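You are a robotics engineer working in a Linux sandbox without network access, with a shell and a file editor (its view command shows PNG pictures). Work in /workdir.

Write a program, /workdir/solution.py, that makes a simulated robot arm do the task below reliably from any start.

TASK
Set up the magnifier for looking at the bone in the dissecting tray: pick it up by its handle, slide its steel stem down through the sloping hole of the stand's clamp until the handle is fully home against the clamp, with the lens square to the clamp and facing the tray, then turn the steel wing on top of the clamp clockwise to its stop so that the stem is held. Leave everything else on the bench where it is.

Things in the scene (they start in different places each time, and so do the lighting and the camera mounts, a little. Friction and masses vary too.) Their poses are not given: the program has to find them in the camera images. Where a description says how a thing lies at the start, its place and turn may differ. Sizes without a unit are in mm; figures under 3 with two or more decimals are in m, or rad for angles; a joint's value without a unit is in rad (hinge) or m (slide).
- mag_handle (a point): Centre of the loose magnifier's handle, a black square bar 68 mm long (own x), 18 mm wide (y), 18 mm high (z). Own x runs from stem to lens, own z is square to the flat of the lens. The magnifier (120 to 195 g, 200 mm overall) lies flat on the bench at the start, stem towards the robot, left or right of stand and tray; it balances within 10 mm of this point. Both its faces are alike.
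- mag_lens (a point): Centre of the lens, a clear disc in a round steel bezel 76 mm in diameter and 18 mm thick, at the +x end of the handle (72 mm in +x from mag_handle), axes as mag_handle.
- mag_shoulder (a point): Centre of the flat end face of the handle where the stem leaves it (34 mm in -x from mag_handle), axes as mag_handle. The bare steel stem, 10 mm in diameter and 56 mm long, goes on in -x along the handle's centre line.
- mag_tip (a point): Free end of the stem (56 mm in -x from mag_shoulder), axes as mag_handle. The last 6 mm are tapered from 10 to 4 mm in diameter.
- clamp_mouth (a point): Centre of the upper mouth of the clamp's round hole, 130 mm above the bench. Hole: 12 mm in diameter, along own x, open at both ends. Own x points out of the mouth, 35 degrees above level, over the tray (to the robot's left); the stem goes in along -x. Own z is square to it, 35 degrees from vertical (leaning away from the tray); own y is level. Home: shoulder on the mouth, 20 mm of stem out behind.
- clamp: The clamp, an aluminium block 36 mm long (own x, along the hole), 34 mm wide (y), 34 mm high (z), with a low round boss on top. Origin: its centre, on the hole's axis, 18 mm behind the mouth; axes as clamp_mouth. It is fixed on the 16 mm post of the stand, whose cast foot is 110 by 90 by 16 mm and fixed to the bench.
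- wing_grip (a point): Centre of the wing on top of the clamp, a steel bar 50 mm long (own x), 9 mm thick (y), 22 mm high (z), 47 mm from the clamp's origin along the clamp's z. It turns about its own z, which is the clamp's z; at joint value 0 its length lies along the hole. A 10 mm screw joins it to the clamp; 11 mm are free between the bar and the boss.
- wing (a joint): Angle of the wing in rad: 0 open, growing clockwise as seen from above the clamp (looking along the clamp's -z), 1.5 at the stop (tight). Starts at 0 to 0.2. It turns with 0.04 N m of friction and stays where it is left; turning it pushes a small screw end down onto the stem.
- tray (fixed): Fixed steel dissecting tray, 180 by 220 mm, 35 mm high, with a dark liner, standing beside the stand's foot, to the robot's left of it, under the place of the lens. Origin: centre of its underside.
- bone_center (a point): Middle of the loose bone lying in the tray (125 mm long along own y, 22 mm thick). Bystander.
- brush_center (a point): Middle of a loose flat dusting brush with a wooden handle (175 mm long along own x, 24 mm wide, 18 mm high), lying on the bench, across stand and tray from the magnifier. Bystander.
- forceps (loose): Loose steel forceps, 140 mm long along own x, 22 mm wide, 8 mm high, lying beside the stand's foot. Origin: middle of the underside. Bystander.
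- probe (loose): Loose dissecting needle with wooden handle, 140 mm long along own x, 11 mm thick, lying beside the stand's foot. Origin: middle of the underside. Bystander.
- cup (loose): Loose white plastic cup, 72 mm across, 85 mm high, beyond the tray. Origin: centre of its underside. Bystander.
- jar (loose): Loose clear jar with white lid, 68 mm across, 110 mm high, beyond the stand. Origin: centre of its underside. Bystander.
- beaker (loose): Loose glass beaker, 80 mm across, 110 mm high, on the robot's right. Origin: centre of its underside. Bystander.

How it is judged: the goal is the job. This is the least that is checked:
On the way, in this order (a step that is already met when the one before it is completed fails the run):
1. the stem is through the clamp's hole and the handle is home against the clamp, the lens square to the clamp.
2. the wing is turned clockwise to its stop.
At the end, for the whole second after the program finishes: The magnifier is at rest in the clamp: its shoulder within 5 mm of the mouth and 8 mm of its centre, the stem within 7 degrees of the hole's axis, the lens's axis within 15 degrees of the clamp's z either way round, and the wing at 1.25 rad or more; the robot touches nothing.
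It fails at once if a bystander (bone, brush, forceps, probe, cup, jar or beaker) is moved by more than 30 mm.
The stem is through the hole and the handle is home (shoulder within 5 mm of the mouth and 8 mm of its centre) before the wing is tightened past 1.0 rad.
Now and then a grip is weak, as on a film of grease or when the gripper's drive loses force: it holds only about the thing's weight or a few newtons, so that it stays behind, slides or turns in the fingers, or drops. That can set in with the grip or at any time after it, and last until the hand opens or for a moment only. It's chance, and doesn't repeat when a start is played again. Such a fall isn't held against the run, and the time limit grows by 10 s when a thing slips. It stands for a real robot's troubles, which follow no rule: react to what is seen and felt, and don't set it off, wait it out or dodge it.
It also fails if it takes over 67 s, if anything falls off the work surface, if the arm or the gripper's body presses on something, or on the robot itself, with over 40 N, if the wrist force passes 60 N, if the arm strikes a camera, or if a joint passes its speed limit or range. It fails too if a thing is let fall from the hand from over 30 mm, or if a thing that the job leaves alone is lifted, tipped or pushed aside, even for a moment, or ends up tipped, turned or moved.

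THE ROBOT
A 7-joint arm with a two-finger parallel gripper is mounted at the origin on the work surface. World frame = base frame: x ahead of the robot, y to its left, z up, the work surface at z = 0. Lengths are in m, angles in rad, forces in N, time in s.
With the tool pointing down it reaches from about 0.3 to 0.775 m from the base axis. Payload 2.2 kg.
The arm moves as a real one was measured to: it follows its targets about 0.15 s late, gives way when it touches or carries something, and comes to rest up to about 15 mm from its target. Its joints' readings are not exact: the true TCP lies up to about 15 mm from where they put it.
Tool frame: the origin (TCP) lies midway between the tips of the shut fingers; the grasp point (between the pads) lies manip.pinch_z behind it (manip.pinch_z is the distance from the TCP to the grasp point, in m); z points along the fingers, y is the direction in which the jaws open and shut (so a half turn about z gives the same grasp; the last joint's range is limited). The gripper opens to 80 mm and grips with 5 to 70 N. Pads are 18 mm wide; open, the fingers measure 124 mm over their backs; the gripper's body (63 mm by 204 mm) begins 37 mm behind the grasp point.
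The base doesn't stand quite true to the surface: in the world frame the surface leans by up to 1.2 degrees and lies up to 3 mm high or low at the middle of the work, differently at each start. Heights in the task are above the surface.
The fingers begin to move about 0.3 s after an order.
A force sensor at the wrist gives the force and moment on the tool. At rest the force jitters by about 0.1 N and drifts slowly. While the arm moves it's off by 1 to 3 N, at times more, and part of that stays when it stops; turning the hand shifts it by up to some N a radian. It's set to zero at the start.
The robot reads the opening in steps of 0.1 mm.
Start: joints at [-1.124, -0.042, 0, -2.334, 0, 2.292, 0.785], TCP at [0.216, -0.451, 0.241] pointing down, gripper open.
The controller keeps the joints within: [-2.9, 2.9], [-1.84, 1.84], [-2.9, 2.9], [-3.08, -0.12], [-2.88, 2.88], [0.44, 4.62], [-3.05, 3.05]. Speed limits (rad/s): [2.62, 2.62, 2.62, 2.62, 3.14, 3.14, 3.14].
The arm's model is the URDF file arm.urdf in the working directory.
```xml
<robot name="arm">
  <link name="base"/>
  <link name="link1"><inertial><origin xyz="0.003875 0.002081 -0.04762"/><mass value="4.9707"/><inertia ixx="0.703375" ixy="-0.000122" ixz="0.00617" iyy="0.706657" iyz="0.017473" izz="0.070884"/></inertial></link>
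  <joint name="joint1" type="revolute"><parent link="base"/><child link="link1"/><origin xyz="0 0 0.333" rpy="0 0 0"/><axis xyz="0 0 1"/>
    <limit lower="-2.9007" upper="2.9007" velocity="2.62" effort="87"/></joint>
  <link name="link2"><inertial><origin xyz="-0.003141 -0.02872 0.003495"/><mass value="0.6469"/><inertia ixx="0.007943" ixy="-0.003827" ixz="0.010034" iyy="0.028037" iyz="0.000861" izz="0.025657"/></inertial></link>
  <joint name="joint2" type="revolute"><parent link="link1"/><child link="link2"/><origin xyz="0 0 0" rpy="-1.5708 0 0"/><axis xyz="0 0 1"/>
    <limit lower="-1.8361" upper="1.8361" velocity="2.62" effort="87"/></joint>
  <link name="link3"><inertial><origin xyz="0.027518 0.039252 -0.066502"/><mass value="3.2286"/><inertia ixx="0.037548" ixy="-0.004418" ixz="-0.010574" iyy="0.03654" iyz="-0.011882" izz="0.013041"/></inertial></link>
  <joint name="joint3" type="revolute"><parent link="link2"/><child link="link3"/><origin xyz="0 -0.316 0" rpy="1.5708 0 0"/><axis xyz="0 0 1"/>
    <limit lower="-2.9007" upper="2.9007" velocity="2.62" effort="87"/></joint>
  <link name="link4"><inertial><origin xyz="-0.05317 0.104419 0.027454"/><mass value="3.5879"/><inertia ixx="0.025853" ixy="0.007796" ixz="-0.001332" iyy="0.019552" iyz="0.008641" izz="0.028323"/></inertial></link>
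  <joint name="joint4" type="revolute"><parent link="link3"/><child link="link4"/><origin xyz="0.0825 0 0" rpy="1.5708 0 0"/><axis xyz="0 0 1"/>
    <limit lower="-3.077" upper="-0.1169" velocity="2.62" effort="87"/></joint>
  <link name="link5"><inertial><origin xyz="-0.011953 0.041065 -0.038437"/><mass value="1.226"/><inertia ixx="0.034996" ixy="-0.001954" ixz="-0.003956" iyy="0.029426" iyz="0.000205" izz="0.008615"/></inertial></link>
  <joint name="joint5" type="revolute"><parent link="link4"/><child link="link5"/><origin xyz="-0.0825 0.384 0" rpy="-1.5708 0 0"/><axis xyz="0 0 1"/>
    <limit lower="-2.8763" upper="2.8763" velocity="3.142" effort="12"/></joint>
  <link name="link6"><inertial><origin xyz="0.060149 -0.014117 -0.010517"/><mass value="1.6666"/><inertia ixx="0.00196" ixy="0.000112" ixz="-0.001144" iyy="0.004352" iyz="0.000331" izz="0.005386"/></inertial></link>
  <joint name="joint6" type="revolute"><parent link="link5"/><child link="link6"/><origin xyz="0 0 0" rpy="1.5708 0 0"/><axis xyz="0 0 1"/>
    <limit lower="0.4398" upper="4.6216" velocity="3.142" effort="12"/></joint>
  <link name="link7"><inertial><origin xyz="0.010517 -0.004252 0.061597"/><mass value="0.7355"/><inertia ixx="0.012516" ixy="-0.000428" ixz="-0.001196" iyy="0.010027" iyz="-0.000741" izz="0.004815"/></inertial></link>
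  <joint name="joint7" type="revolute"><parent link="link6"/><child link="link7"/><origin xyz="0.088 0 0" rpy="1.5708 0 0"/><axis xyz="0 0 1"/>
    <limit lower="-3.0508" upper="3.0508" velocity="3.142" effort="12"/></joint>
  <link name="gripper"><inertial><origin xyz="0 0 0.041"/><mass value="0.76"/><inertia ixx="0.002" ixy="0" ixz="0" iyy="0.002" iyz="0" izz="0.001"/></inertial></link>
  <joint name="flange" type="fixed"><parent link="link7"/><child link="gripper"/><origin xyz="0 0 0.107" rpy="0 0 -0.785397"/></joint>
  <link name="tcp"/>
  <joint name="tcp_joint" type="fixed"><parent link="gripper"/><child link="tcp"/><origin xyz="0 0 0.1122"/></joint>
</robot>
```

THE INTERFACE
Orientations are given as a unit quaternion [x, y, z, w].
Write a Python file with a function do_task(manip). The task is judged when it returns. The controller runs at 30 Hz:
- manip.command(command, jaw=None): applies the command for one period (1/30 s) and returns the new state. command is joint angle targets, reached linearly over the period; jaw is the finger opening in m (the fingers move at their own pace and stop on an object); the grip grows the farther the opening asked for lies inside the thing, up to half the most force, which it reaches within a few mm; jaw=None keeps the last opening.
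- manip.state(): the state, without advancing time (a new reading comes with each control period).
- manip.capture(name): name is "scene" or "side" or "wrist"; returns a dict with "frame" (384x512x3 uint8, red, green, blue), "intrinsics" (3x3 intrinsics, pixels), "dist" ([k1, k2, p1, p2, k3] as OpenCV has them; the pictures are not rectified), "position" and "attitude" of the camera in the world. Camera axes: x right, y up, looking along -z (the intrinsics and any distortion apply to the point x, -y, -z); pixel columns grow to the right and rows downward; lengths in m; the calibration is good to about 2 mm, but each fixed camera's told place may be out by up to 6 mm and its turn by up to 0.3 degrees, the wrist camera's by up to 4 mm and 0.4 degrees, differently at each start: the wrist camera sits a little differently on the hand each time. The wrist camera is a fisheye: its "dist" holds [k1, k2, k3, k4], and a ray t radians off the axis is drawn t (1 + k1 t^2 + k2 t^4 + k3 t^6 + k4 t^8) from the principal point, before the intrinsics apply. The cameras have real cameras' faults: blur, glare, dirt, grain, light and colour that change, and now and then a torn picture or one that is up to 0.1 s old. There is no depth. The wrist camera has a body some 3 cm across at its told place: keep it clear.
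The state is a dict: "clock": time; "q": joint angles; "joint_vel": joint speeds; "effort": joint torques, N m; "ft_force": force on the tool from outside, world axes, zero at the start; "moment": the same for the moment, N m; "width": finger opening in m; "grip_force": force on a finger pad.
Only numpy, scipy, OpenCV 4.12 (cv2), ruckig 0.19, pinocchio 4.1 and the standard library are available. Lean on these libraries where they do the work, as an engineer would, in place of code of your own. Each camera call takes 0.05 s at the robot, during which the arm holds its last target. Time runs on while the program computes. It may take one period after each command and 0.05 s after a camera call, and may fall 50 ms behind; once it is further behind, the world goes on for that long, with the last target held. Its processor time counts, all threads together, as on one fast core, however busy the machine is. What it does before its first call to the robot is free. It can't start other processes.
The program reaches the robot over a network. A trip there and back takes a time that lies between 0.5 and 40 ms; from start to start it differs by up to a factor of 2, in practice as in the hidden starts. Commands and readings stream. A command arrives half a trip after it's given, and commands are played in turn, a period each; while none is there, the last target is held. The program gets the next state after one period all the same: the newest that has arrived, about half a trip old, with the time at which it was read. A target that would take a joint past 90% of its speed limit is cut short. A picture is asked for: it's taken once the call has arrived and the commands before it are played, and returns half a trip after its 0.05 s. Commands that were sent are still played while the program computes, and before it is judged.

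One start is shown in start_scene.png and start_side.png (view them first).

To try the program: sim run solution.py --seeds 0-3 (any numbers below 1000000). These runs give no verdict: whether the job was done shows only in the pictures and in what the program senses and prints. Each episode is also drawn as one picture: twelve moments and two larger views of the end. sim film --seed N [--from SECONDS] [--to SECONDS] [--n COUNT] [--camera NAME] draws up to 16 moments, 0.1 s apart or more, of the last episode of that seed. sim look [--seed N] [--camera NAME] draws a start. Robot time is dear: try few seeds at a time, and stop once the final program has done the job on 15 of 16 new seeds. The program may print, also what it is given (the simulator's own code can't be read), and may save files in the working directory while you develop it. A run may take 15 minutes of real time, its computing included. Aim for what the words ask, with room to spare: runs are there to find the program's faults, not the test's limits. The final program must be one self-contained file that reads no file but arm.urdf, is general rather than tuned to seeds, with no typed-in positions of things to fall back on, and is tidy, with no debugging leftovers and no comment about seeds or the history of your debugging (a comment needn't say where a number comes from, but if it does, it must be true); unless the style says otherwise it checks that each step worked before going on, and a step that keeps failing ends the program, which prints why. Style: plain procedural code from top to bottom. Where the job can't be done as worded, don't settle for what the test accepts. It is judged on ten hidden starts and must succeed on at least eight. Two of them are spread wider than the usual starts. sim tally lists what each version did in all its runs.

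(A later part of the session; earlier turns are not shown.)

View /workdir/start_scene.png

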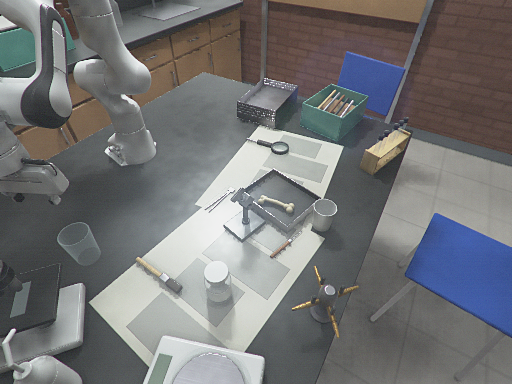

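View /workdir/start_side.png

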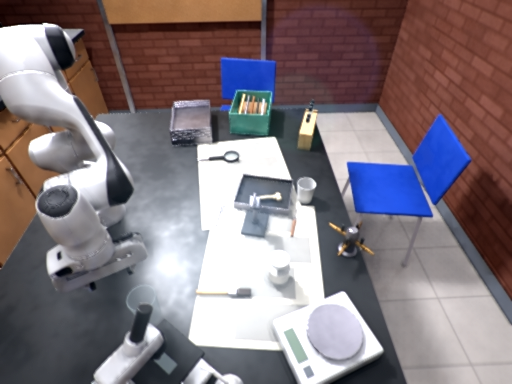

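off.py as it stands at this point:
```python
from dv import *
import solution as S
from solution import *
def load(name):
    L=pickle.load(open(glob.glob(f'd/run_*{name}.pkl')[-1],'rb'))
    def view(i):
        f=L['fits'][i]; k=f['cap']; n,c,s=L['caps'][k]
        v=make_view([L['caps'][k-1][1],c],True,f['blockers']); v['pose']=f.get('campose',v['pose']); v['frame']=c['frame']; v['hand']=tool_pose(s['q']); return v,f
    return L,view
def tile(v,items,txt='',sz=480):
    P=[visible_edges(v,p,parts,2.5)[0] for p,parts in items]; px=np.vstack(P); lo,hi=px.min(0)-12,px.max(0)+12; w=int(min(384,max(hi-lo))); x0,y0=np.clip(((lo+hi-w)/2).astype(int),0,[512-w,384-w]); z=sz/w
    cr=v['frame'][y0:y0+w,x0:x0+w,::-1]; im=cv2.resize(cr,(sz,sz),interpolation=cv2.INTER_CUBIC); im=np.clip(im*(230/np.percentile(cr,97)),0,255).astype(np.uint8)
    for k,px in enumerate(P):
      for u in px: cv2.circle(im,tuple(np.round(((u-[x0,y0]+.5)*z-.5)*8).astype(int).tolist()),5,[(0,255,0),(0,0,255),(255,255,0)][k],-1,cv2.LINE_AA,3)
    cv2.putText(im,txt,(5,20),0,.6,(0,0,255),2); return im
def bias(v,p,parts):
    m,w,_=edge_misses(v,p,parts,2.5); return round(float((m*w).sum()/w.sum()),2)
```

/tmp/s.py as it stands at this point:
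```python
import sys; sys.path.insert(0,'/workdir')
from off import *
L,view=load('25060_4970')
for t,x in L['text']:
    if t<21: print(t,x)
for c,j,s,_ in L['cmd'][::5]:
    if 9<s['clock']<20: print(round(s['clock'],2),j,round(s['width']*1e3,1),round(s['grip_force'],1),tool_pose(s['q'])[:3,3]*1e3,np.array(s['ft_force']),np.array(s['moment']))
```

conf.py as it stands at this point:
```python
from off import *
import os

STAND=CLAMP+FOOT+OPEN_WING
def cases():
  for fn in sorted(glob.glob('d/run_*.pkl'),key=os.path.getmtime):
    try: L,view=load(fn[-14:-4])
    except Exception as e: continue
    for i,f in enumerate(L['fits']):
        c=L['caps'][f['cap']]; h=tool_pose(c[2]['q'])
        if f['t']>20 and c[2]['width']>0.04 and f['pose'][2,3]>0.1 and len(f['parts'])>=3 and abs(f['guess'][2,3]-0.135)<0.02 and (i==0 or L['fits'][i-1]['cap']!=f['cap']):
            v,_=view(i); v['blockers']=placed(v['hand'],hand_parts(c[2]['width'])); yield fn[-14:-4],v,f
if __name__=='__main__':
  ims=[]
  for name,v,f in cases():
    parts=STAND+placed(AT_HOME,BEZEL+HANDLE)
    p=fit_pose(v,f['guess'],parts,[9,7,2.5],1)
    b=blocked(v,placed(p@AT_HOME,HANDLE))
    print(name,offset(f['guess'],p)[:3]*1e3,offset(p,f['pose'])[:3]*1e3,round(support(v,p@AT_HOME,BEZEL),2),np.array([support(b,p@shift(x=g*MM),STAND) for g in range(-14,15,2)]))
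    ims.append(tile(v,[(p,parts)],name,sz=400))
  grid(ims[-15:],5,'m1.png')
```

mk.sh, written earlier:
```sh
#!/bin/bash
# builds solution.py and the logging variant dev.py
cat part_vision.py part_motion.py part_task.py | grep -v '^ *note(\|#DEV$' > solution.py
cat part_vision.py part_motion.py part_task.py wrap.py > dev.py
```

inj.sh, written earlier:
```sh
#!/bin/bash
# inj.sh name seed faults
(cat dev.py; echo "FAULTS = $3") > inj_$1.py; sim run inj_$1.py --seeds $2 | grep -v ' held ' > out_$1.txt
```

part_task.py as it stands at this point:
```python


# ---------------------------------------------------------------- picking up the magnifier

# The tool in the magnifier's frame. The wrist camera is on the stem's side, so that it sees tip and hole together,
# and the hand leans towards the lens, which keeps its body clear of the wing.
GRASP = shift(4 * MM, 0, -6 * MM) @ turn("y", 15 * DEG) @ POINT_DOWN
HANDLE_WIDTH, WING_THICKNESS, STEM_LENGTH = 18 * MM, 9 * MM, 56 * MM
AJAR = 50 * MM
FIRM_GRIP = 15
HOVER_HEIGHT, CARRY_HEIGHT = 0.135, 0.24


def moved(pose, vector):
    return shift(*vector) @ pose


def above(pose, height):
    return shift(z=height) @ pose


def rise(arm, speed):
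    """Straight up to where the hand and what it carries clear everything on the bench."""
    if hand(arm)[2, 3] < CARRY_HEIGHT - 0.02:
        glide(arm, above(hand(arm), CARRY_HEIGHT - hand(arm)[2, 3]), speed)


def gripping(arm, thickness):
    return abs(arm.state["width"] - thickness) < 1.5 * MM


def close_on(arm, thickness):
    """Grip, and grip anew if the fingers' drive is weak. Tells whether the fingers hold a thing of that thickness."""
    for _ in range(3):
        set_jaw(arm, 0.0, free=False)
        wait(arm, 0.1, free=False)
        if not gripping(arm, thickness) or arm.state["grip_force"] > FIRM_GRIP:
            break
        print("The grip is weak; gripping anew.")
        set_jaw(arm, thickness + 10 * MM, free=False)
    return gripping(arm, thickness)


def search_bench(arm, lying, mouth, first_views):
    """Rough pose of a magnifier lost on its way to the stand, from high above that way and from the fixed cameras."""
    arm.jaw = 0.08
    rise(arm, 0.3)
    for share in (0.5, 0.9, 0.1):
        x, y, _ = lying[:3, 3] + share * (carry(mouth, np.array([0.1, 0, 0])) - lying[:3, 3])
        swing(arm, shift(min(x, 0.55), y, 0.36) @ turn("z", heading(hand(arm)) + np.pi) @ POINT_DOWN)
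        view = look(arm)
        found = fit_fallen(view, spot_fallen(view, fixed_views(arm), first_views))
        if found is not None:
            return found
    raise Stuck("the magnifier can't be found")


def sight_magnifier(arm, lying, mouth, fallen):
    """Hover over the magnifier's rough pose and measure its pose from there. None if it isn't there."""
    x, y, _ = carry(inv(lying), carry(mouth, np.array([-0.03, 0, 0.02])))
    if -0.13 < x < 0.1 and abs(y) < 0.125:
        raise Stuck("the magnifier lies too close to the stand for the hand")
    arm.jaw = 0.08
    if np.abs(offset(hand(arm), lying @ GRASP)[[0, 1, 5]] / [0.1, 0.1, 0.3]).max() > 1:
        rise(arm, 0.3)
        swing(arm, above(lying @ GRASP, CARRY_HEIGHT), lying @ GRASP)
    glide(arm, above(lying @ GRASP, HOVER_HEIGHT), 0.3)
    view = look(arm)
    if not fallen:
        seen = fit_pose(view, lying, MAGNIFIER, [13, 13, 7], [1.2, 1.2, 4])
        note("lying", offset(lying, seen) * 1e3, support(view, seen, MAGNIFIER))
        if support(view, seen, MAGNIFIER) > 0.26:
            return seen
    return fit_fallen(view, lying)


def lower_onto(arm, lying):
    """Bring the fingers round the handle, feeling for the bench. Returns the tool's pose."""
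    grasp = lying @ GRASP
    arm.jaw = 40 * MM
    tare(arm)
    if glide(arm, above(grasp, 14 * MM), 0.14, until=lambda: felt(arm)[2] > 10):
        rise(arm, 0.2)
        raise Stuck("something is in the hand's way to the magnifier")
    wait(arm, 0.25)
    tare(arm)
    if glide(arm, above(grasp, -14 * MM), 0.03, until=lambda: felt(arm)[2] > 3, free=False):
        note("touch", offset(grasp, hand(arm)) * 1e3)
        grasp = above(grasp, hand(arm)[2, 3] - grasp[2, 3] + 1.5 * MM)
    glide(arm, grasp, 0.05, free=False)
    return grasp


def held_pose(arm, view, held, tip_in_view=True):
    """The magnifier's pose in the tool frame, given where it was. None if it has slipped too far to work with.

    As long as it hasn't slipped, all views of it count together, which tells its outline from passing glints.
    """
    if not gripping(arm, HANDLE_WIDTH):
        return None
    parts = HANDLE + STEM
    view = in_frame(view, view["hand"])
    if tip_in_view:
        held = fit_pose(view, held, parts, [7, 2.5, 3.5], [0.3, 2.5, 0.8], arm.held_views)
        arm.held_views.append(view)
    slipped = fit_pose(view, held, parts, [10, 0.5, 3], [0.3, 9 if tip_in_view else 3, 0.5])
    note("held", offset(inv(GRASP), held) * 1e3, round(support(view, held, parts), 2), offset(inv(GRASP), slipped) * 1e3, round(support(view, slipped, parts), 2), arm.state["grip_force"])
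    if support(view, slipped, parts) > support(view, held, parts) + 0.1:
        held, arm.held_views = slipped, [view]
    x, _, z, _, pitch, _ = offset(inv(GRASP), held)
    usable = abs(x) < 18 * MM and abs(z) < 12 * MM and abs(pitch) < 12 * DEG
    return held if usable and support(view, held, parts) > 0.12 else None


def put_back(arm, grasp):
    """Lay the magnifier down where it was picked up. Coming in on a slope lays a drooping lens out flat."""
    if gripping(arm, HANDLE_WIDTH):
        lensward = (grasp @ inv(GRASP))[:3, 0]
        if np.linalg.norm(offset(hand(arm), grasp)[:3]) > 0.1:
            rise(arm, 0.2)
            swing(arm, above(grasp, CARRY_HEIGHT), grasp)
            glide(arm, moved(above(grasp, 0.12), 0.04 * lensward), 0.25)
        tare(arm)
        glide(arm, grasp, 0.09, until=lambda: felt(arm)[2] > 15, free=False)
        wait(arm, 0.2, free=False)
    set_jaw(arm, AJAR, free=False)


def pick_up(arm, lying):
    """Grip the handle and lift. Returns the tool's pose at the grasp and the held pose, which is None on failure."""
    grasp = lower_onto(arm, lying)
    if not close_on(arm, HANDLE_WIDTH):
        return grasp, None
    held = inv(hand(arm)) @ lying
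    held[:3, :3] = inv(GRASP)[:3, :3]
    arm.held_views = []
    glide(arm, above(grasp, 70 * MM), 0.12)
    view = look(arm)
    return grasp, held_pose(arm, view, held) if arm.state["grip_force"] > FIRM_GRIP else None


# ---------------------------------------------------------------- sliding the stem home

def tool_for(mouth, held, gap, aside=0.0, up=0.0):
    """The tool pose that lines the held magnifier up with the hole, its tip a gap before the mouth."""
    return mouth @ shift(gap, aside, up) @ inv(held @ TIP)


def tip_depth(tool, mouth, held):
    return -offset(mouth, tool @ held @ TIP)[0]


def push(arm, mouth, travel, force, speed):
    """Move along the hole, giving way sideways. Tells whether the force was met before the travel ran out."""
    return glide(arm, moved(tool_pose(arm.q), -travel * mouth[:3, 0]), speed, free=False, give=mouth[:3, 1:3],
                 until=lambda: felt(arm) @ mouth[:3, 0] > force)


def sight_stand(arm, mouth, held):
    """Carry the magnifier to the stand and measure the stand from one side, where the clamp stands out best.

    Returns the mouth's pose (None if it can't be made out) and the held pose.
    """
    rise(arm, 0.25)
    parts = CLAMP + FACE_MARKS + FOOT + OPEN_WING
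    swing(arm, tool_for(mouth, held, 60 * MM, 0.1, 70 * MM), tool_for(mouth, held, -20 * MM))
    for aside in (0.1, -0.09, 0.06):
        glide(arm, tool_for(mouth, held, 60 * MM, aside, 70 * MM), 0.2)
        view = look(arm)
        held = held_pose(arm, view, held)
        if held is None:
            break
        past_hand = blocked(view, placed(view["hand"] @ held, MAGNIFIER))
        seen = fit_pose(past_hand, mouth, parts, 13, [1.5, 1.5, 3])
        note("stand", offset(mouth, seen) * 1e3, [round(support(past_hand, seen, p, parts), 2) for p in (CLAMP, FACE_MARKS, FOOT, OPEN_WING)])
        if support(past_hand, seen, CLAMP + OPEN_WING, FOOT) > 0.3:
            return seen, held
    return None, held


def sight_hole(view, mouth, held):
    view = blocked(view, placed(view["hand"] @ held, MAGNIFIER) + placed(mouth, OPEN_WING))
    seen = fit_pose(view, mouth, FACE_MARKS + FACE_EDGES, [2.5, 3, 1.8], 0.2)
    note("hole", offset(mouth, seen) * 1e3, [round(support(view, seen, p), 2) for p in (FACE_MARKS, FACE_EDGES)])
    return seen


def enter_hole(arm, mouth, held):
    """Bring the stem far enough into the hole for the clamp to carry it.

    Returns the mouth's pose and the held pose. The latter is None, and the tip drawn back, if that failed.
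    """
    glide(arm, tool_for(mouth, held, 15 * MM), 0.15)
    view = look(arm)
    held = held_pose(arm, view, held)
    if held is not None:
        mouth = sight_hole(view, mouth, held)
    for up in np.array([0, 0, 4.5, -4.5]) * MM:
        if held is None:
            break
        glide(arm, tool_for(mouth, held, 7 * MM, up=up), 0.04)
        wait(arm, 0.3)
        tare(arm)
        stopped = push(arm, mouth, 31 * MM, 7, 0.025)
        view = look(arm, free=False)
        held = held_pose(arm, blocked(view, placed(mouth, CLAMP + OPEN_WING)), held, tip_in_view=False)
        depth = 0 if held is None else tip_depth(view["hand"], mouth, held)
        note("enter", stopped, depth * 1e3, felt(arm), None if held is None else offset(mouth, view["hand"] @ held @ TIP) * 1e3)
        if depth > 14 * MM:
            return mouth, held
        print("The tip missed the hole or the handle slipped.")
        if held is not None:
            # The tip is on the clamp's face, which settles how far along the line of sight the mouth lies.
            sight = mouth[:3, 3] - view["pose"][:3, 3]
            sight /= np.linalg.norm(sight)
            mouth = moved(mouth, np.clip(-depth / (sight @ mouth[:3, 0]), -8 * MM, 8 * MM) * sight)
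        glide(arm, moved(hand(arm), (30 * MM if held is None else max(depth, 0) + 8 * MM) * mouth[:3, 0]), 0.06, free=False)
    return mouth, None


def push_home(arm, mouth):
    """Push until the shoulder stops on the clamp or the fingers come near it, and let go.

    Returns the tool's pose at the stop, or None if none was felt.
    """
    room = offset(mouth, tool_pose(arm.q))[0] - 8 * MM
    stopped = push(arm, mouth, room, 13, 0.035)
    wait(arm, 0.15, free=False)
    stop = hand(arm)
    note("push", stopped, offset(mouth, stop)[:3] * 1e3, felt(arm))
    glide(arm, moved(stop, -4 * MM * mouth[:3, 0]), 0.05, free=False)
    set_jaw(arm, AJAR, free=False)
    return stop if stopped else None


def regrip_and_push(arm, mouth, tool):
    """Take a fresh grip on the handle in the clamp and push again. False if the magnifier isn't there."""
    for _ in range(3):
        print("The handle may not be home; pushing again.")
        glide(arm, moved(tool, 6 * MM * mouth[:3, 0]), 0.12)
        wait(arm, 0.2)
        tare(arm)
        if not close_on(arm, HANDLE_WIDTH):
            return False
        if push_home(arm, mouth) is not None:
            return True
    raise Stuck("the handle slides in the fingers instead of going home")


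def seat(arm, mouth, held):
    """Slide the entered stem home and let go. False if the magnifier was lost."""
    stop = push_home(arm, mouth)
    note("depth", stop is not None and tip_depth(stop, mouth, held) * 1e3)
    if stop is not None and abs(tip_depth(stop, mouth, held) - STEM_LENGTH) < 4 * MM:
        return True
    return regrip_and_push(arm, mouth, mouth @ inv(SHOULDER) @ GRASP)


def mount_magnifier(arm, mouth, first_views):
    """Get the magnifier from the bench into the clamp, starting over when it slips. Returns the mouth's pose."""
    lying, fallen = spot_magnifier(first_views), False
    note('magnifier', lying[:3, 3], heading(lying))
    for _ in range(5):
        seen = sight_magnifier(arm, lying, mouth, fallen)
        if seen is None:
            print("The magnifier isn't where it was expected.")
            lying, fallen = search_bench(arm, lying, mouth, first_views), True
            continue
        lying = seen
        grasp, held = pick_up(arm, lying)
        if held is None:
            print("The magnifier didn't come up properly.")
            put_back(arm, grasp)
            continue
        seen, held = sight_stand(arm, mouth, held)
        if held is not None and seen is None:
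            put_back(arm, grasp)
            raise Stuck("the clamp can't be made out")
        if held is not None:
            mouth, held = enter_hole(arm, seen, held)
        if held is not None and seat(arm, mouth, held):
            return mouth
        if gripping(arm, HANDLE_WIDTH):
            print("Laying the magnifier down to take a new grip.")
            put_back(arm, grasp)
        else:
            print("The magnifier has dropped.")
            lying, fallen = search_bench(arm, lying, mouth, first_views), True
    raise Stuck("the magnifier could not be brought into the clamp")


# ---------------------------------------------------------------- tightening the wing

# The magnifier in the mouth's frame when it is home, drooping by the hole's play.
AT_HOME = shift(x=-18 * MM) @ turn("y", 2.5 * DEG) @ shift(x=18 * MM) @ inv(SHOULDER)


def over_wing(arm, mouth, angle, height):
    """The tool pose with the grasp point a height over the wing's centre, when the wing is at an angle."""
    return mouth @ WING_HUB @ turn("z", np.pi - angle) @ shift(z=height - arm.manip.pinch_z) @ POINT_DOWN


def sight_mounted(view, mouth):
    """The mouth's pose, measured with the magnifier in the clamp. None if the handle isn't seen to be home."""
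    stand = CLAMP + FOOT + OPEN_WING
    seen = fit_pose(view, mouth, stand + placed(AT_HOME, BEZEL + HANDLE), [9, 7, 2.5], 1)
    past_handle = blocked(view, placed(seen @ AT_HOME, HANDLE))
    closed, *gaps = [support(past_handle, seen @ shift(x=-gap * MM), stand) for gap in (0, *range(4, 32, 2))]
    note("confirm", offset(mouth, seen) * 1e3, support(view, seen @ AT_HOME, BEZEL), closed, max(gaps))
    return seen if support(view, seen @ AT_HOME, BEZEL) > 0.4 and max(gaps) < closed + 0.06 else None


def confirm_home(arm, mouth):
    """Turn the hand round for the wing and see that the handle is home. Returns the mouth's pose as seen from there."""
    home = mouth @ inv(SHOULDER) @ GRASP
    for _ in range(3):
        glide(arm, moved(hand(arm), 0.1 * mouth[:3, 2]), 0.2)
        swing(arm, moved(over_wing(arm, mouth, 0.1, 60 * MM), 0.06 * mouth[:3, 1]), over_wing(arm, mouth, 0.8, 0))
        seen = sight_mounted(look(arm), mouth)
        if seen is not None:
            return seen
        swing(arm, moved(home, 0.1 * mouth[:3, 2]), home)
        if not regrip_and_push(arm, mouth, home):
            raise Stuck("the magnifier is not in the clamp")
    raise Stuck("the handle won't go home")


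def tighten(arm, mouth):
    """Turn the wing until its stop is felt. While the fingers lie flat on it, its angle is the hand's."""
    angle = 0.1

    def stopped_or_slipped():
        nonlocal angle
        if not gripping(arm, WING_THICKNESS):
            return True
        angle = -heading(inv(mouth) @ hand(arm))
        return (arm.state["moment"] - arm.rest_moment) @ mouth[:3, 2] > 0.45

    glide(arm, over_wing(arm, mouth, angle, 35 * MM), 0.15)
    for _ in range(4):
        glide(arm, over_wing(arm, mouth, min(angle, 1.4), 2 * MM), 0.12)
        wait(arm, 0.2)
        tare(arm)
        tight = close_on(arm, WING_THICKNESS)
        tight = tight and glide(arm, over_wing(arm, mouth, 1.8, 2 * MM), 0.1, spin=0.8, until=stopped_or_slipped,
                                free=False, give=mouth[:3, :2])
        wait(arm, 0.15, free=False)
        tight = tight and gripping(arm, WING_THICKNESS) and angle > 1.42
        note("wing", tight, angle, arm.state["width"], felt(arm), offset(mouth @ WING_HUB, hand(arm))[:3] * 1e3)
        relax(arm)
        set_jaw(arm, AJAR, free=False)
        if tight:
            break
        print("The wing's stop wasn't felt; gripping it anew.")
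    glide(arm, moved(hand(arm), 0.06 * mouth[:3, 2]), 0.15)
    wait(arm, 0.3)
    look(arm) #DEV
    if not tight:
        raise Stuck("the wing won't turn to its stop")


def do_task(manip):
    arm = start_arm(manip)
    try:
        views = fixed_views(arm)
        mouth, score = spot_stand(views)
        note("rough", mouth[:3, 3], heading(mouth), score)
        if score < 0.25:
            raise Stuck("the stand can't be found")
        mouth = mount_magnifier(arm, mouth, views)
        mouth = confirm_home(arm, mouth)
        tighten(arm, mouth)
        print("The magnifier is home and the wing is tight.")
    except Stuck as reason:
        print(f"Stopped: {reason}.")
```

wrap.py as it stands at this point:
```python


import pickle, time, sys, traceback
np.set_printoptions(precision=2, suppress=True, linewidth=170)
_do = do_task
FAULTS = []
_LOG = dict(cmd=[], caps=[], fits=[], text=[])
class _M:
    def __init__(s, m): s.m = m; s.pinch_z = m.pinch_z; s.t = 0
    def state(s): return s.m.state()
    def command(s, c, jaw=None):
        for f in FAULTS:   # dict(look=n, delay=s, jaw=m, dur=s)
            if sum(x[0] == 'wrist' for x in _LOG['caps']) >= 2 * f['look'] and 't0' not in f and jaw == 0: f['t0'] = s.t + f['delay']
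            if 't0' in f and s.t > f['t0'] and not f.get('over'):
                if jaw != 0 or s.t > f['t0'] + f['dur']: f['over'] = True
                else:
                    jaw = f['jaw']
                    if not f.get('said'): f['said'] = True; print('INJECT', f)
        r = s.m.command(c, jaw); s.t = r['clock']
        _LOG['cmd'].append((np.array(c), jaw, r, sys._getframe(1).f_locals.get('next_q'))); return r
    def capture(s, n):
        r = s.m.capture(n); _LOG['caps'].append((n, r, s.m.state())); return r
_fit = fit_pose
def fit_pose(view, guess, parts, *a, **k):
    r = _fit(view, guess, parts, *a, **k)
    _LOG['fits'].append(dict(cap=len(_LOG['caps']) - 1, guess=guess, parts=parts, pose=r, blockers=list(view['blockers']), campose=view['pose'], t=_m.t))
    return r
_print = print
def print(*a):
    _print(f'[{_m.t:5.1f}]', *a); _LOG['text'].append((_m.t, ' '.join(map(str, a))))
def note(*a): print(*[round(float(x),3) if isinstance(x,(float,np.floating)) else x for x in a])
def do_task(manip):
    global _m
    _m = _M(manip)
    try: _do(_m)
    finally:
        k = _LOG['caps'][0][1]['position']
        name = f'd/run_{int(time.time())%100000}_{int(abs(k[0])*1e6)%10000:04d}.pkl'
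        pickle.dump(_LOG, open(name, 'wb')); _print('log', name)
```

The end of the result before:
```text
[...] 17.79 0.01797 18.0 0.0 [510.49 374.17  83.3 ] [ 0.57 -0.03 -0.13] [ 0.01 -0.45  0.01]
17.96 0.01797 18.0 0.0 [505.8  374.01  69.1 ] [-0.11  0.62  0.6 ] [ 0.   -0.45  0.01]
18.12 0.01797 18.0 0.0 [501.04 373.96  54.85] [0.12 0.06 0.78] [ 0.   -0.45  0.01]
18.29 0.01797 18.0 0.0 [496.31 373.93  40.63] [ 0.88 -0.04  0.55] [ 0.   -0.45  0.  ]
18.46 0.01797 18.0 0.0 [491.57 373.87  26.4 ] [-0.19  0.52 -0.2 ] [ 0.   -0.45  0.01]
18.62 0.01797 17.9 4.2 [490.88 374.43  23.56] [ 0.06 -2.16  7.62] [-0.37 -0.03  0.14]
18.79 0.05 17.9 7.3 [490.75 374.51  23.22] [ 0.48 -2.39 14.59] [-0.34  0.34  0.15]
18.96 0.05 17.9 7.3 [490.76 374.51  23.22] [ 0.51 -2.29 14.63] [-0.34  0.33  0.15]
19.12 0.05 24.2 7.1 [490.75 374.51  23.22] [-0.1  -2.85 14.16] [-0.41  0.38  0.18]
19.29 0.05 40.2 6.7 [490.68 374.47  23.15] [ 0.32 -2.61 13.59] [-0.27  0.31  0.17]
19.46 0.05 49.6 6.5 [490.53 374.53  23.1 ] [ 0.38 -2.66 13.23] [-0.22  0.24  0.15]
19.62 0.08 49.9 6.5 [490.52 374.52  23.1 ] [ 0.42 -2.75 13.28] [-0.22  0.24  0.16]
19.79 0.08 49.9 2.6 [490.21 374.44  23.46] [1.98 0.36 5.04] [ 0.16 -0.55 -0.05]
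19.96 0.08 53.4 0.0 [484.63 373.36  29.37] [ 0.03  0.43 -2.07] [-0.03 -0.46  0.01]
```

```bash
cd /workdir && python3 - <<'E'
t=open('part_task.py').read()
t=t.replace('''    return abs(arm.state["width"] - thickness) < 1.5 * MM
''','''    return abs(arm.state["width"] - thickness) < 1.5 * MM and arm.state["grip_force"] > 0.1
''')
open('part_task.py','w').write(t)
E
./mk.sh; ./inj.sh g 26 "[dict(look=5,delay=0.0,jaw=0.024,dur=30), dict(look=6,delay=1.2,jaw=0.016,dur=30)]"; cat out_g.txt; sim tally | tail -2
```

```text
seed 26: ran (58.97 s, 3.63 s of it while the program computed)
  peaks (forces smoothed over 0.04 s; joint_speed as a share of its limit): {'wrist_N': 17.17, 'joint_speed': 0.64}
  printed:
    [  0.0] rough [ 0.48 -0.12  0.13] 1.466 0.544
    [  0.0] magnifier [0.61 0.23 0.01] -0.419
    [  3.7] lying [ 18.03  10.62   3.45  -0.3    0.22 -94.57] 0.337
    [  6.4] touch [-1.02  0.23  3.14  0.42 -0.41  2.86]
    [ 13.3] stand [  3.02  -6.27   9.2  -13.29  15.35  10.01] [0.22, 0.11, 0.33, 0.32]
    [ 15.4] stand [  2.72  -5.92   5.64 -12.69  23.23  10.78] [0.41, 0.27, 0.3, 0.26]
    [ 17.2] hole [ 2.72  0.58  1.27 -0.02 -0.38  0.02] [0.24, 0.71]
    [ 17.6] INJECT {'look': 5, 'delay': 0.0, 'jaw': 0.024, 'dur': 30, 't0': 17.2333, 'said': True}
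    [ 20.2] enter False 0.0 [ 0.04 -0.19 -0.01] None
    [ 20.2] The tip missed the hole or the handle slipped.
    [ 21.2] The magnifier has dropped.
    [ 23.0] fallen [501.71   6.1   36.12] [ -7.99 -18.65  -0.88   0.41   8.02  28.41] [0.12, 0.63, 0.35]
    [ 25.2] fallen [503.32   5.68  37.29] [ -4.26 -19.87   0.29  -5.46  -3.11  20.1 ] [0.29, 0.66, 0.62]
    [ 27.6] fallen [499.19  10.5   42.83] [  4.46   4.49   5.55  23.27 -86.88  -9.29] [0.26, 0.35, 0.54]
    [ 30.2] touch [ 0.18 -0.67  1.12  0.46 -1.05  0.77]
    [ 31.9] INJECT {'look': 6, 'delay': 1.2, 'jaw': 0.016, 'dur': 30, 't0': 31.849999999999998, 'said': True}
    [ 35.5] stand [-2.85  0.3   2.8  -6.03 -0.85  0.18] [0.25, 0.25, 0.47, 0.33]
    [ 37.6] stand [-3.4   0.73 -1.09  3.08  8.04 -3.86] [0.55, 0.37, 0.56, 0.41]
    [ 39.6] hole [ 2.76  0.53  1.14 -0.07 -0.21  0.05] [0.12, 0.64]
    [ 42.5] enter False 23.921 [-0.04 -0.39  0.07] [-23.92   0.25   0.18  -0.77   1.14   0.68]
    [ 44.5] push True [ 36.76  -0.11 -11.03] [-5.76 11.69 11.42]
    [ 46.0] depth 58.189
    [ 49.5] confirm [-14.     7.01   0.12   5.67   4.35  -8.06] 0.454 0.356 0.21
    [ 54.7] wing True 1.504 0.01 [-1.34  1.06  2.26] [ 4.97  2.63 -6.75]
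    [ 57.4] The magnifier is home and the wing is tight.
    log d/run_25205_9786.pkl
seed 26 drawn, picture: /workdir/pics/film_46_26.png
1 run
version 15, inj_g.py: 1 runs, on seeds 26; peak wrist force 17 N, highest fall 89 mm, largest shift of a thing to be left alone 2 mm
The program as it stands hasn't run.
```

```bash
cd /workdir && cat > /tmp/s.py <<'E'
import sys; sys.path.insert(0,'/workdir')
from off import *
L,view=load('25205_9786'); ims=[]
for i,f in enumerate(L['fits']):
    if L['caps'][f['cap']][0]=='wrist' and f['pose'][2,3]>0.1:
        v,f=view(i); ims.append(tile(v,[(f['pose'],f['parts'])],f"{i} {f['t']:.1f}",sz=480))
grid(ims,4,'m1.png')
E
OMP_NUM_THREADS=1 python3 /tmp/s.py
```

View /workdir/m1.png

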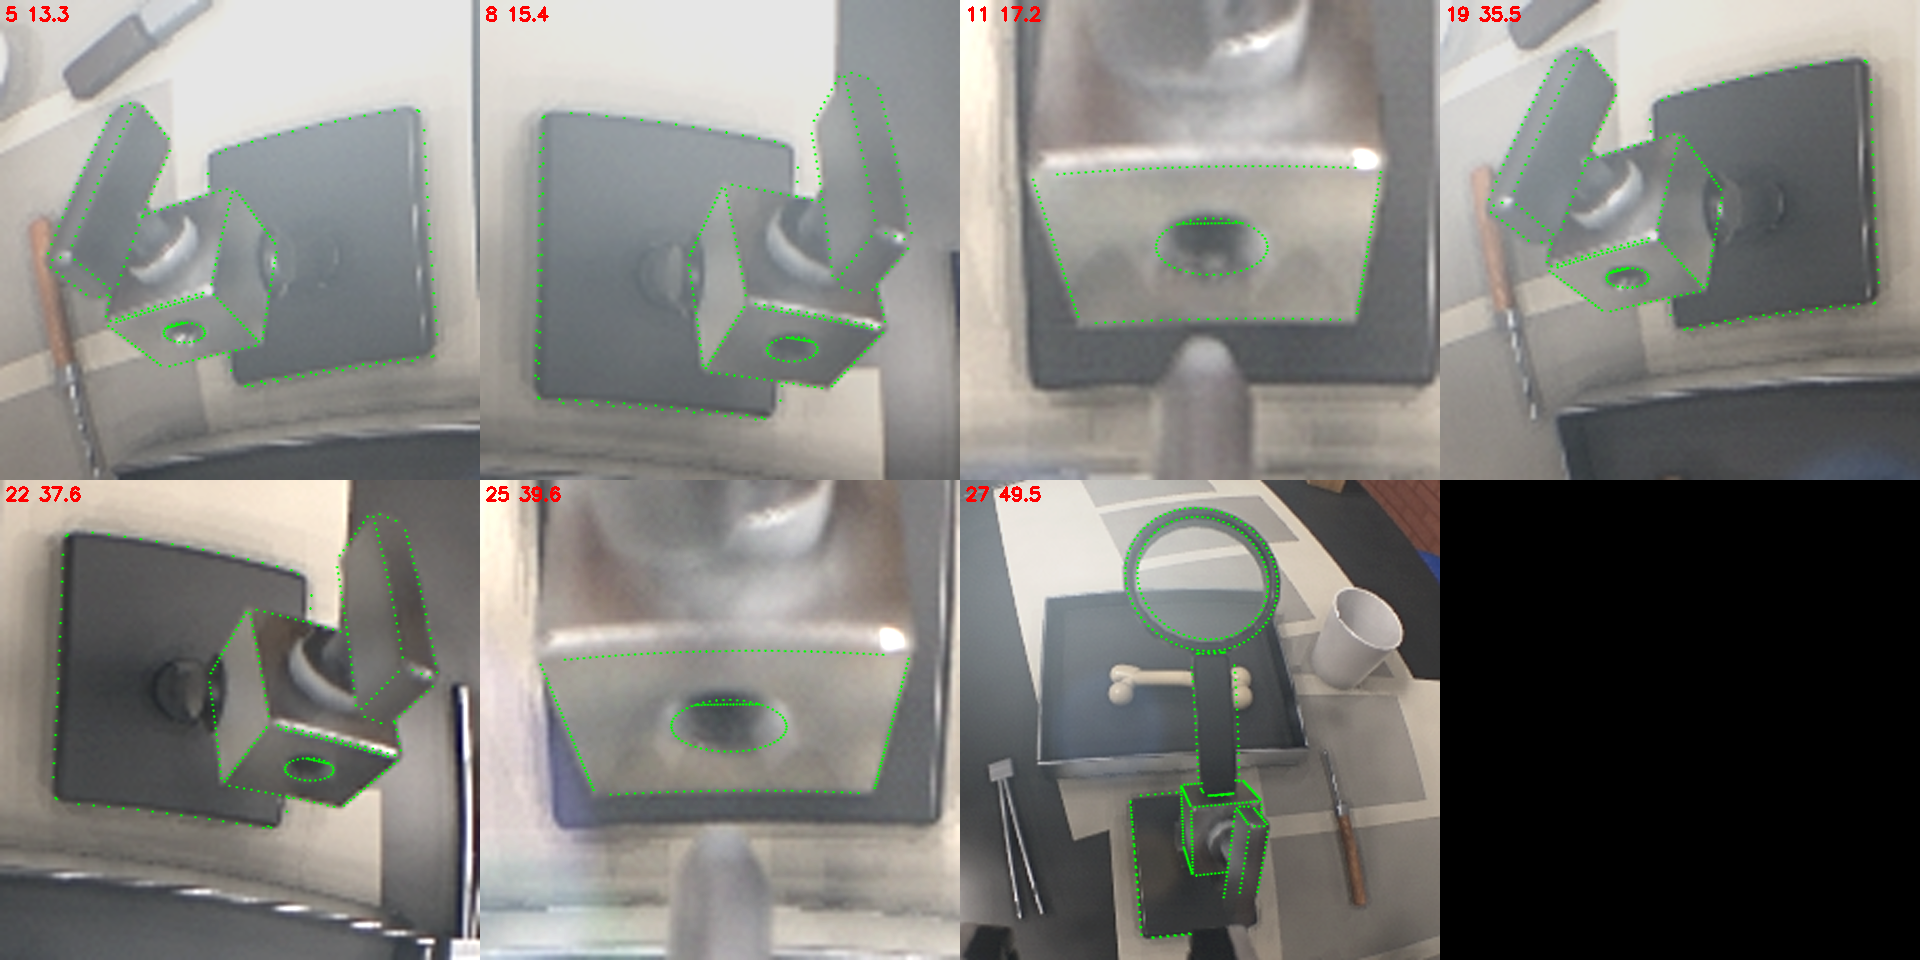

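```bash
cd /workdir && python3 - <<'E'
t=open('part_task.py').read()
old=t[t.index("    closed, *gaps = "):t.index("def confirm_home")]
new='''    gaps = np.array([0, *range(4, 32, 2)]) * MM
    stand_at = [support(past_handle, seen @ shift(-gap), stand) for gap in gaps]
    lens_at = [support(view, seen @ shift(gap) @ AT_HOME, BEZEL) for gap in gaps]
    note("confirm", offset(mouth, seen) * 1e3, lens_at[0], max(lens_at[1:]), stand_at[0], max(stand_at[1:]))
    return seen if lens_at[0] >= max(*lens_at, 0.25) and stand_at[0] > max(stand_at) - 0.06 else None


'''
t=t.replace(old,new)
t=t.replace('''    """The mouth's pose, measured with the magnifier in the clamp. None if the handle isn't seen to be home."""''','''    """The mouth's pose, measured with the magnifier at home. None if the picture speaks for a gap at the shoulder."""''')
t=t.replace("for aside in (0.1, -0.09, 0.06):","for aside, enough in ((0.1, 0.3), (-0.09, 0.25), (0.06, 0.2)):").replace("CLAMP + OPEN_WING, FOOT) > 0.3:","CLAMP + OPEN_WING, FOOT) > enough:")
t=t.replace("MAGNIFIER) > 0.26:","MAGNIFIER) > 0.23:")
open('part_task.py','w').write(t)
w=open('wrap.py').read()
w=w.replace("sum(x[0] == 'wrist' for x in _LOG['caps']) >= 2 * f['look']","(any(x[1].startswith(f['after']) for x in _LOG['text']) if 'after' in f else sum(x[0] == 'wrist' for x in _LOG['caps']) >= 2 * f['look'])")
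open('wrap.py','w').write(w)
E
./mk.sh; cat > /tmp/s.py <<'E'
import sys; sys.path.insert(0,'/workdir')
from conf import *
print([sight_mounted(v,f['guess']) is not None for n,v,f in cases()])
# the same pictures against a model whose home lies deeper, which stands for a gap of that size
H=S.AT_HOME.copy()
for g in (5,8,15,25):
    S.AT_HOME=shift(-g*MM)@H
    print(g,sum(sight_mounted(v,f['guess']) is not None for n,v,f in cases()),'accepted')
E
OMP_NUM_THREADS=1 python3 /tmp/s.py
```

```bash
cd /workdir && ./inj.sh h 27 "[dict(after='enter',delay=0.0,jaw=0.024,dur=30), dict(after='confirm',delay=1.2,jaw=0.016,dur=30)]"; cat out_h.txt; sim tally | tail -2
```

```text
[True, True, True, True, True, True, True, True, True, True, True, True, True, True, True, True, True, True, True, True, True, True, True, True]
5 21 accepted
8 11 accepted
15 1 accepted
25 0 accepted
```

```text
seed 27: ran (44.05 s, 1.5 s of it while the program computed)
  peaks (forces smoothed over 0.04 s; joint_speed as a share of its limit): {'wrist_N': 16.49, 'joint_speed': 0.64}
  printed:
    [  0.0] rough [ 0.66 -0.09  0.13] 1.361 0.549
    [  0.0] magnifier [ 0.48 -0.27  0.01] 0.314
    [  4.5] lying [  3.51  -6.34   3.98  -1.95  -8.47 -84.9 ] 0.434
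    [  7.1] touch [-0.76 -0.31  1.83  0.44  0.3  -0.28]
    [ 14.7] stand [ -2.82  -7.93  15.29  -8.44   4.3  -29.22] [0.47, 0.34, 0.4, 0.44]
    [ 16.7] hole [ 1.31  1.52 -0.13 -0.21 -0.02 -0.1 ] [0.33, 0.18]
    [ 19.7] enter False 24.149 [ 0.05  0.2  -0.14] [-24.15  -0.34   0.18  -0.05   3.16   0.07]
    [ 19.9] INJECT {'after': 'enter', 'delay': 0.0, 'jaw': 0.024, 'dur': 30, 't0': 19.6833, 'said': True}
    [ 22.2] push False [ 8.91 -2.44 -1.77] [0.04 0.06 1.69]
    [ 23.3] depth False
    [ 23.3] The handle may not be home; pushing again.
    [ 26.4] push True [32.34 -0.42 -4.67] [-1.61  9.77 10.93]
    [ 31.4] confirm [ -8.37  -0.94  -2.85 -30.2    9.63   2.78] 0.656 0.543 0.404 0.247
    [ 34.8] INJECT {'after': 'confirm', 'delay': 1.2, 'jaw': 0.016, 'dur': 30, 't0': 34.7167, 'said': True}
    [ 35.2] wing False 0.354 0.016 [ 0.29 -0.55  0.55] [ 0.23  2.67 -7.4 ]
    [ 36.3] The wing's stop wasn't felt; gripping it anew.
    [ 39.9] wing True 1.535 0.01 [-1.05  0.81  1.22] [ 2.63  4.35 -6.38]
    [ 42.6] The magnifier is home and the wing is tight.
    log d/run_25365_5234.pkl
seed 27 drawn, picture: /workdir/pics/film_47_27.png
1 run
version 16, inj_h.py: 1 runs, on seeds 27; peak wrist force 16 N, highest fall 5 mm, largest shift of a thing to be left alone 0 mm
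The program as it stands hasn't run.
```

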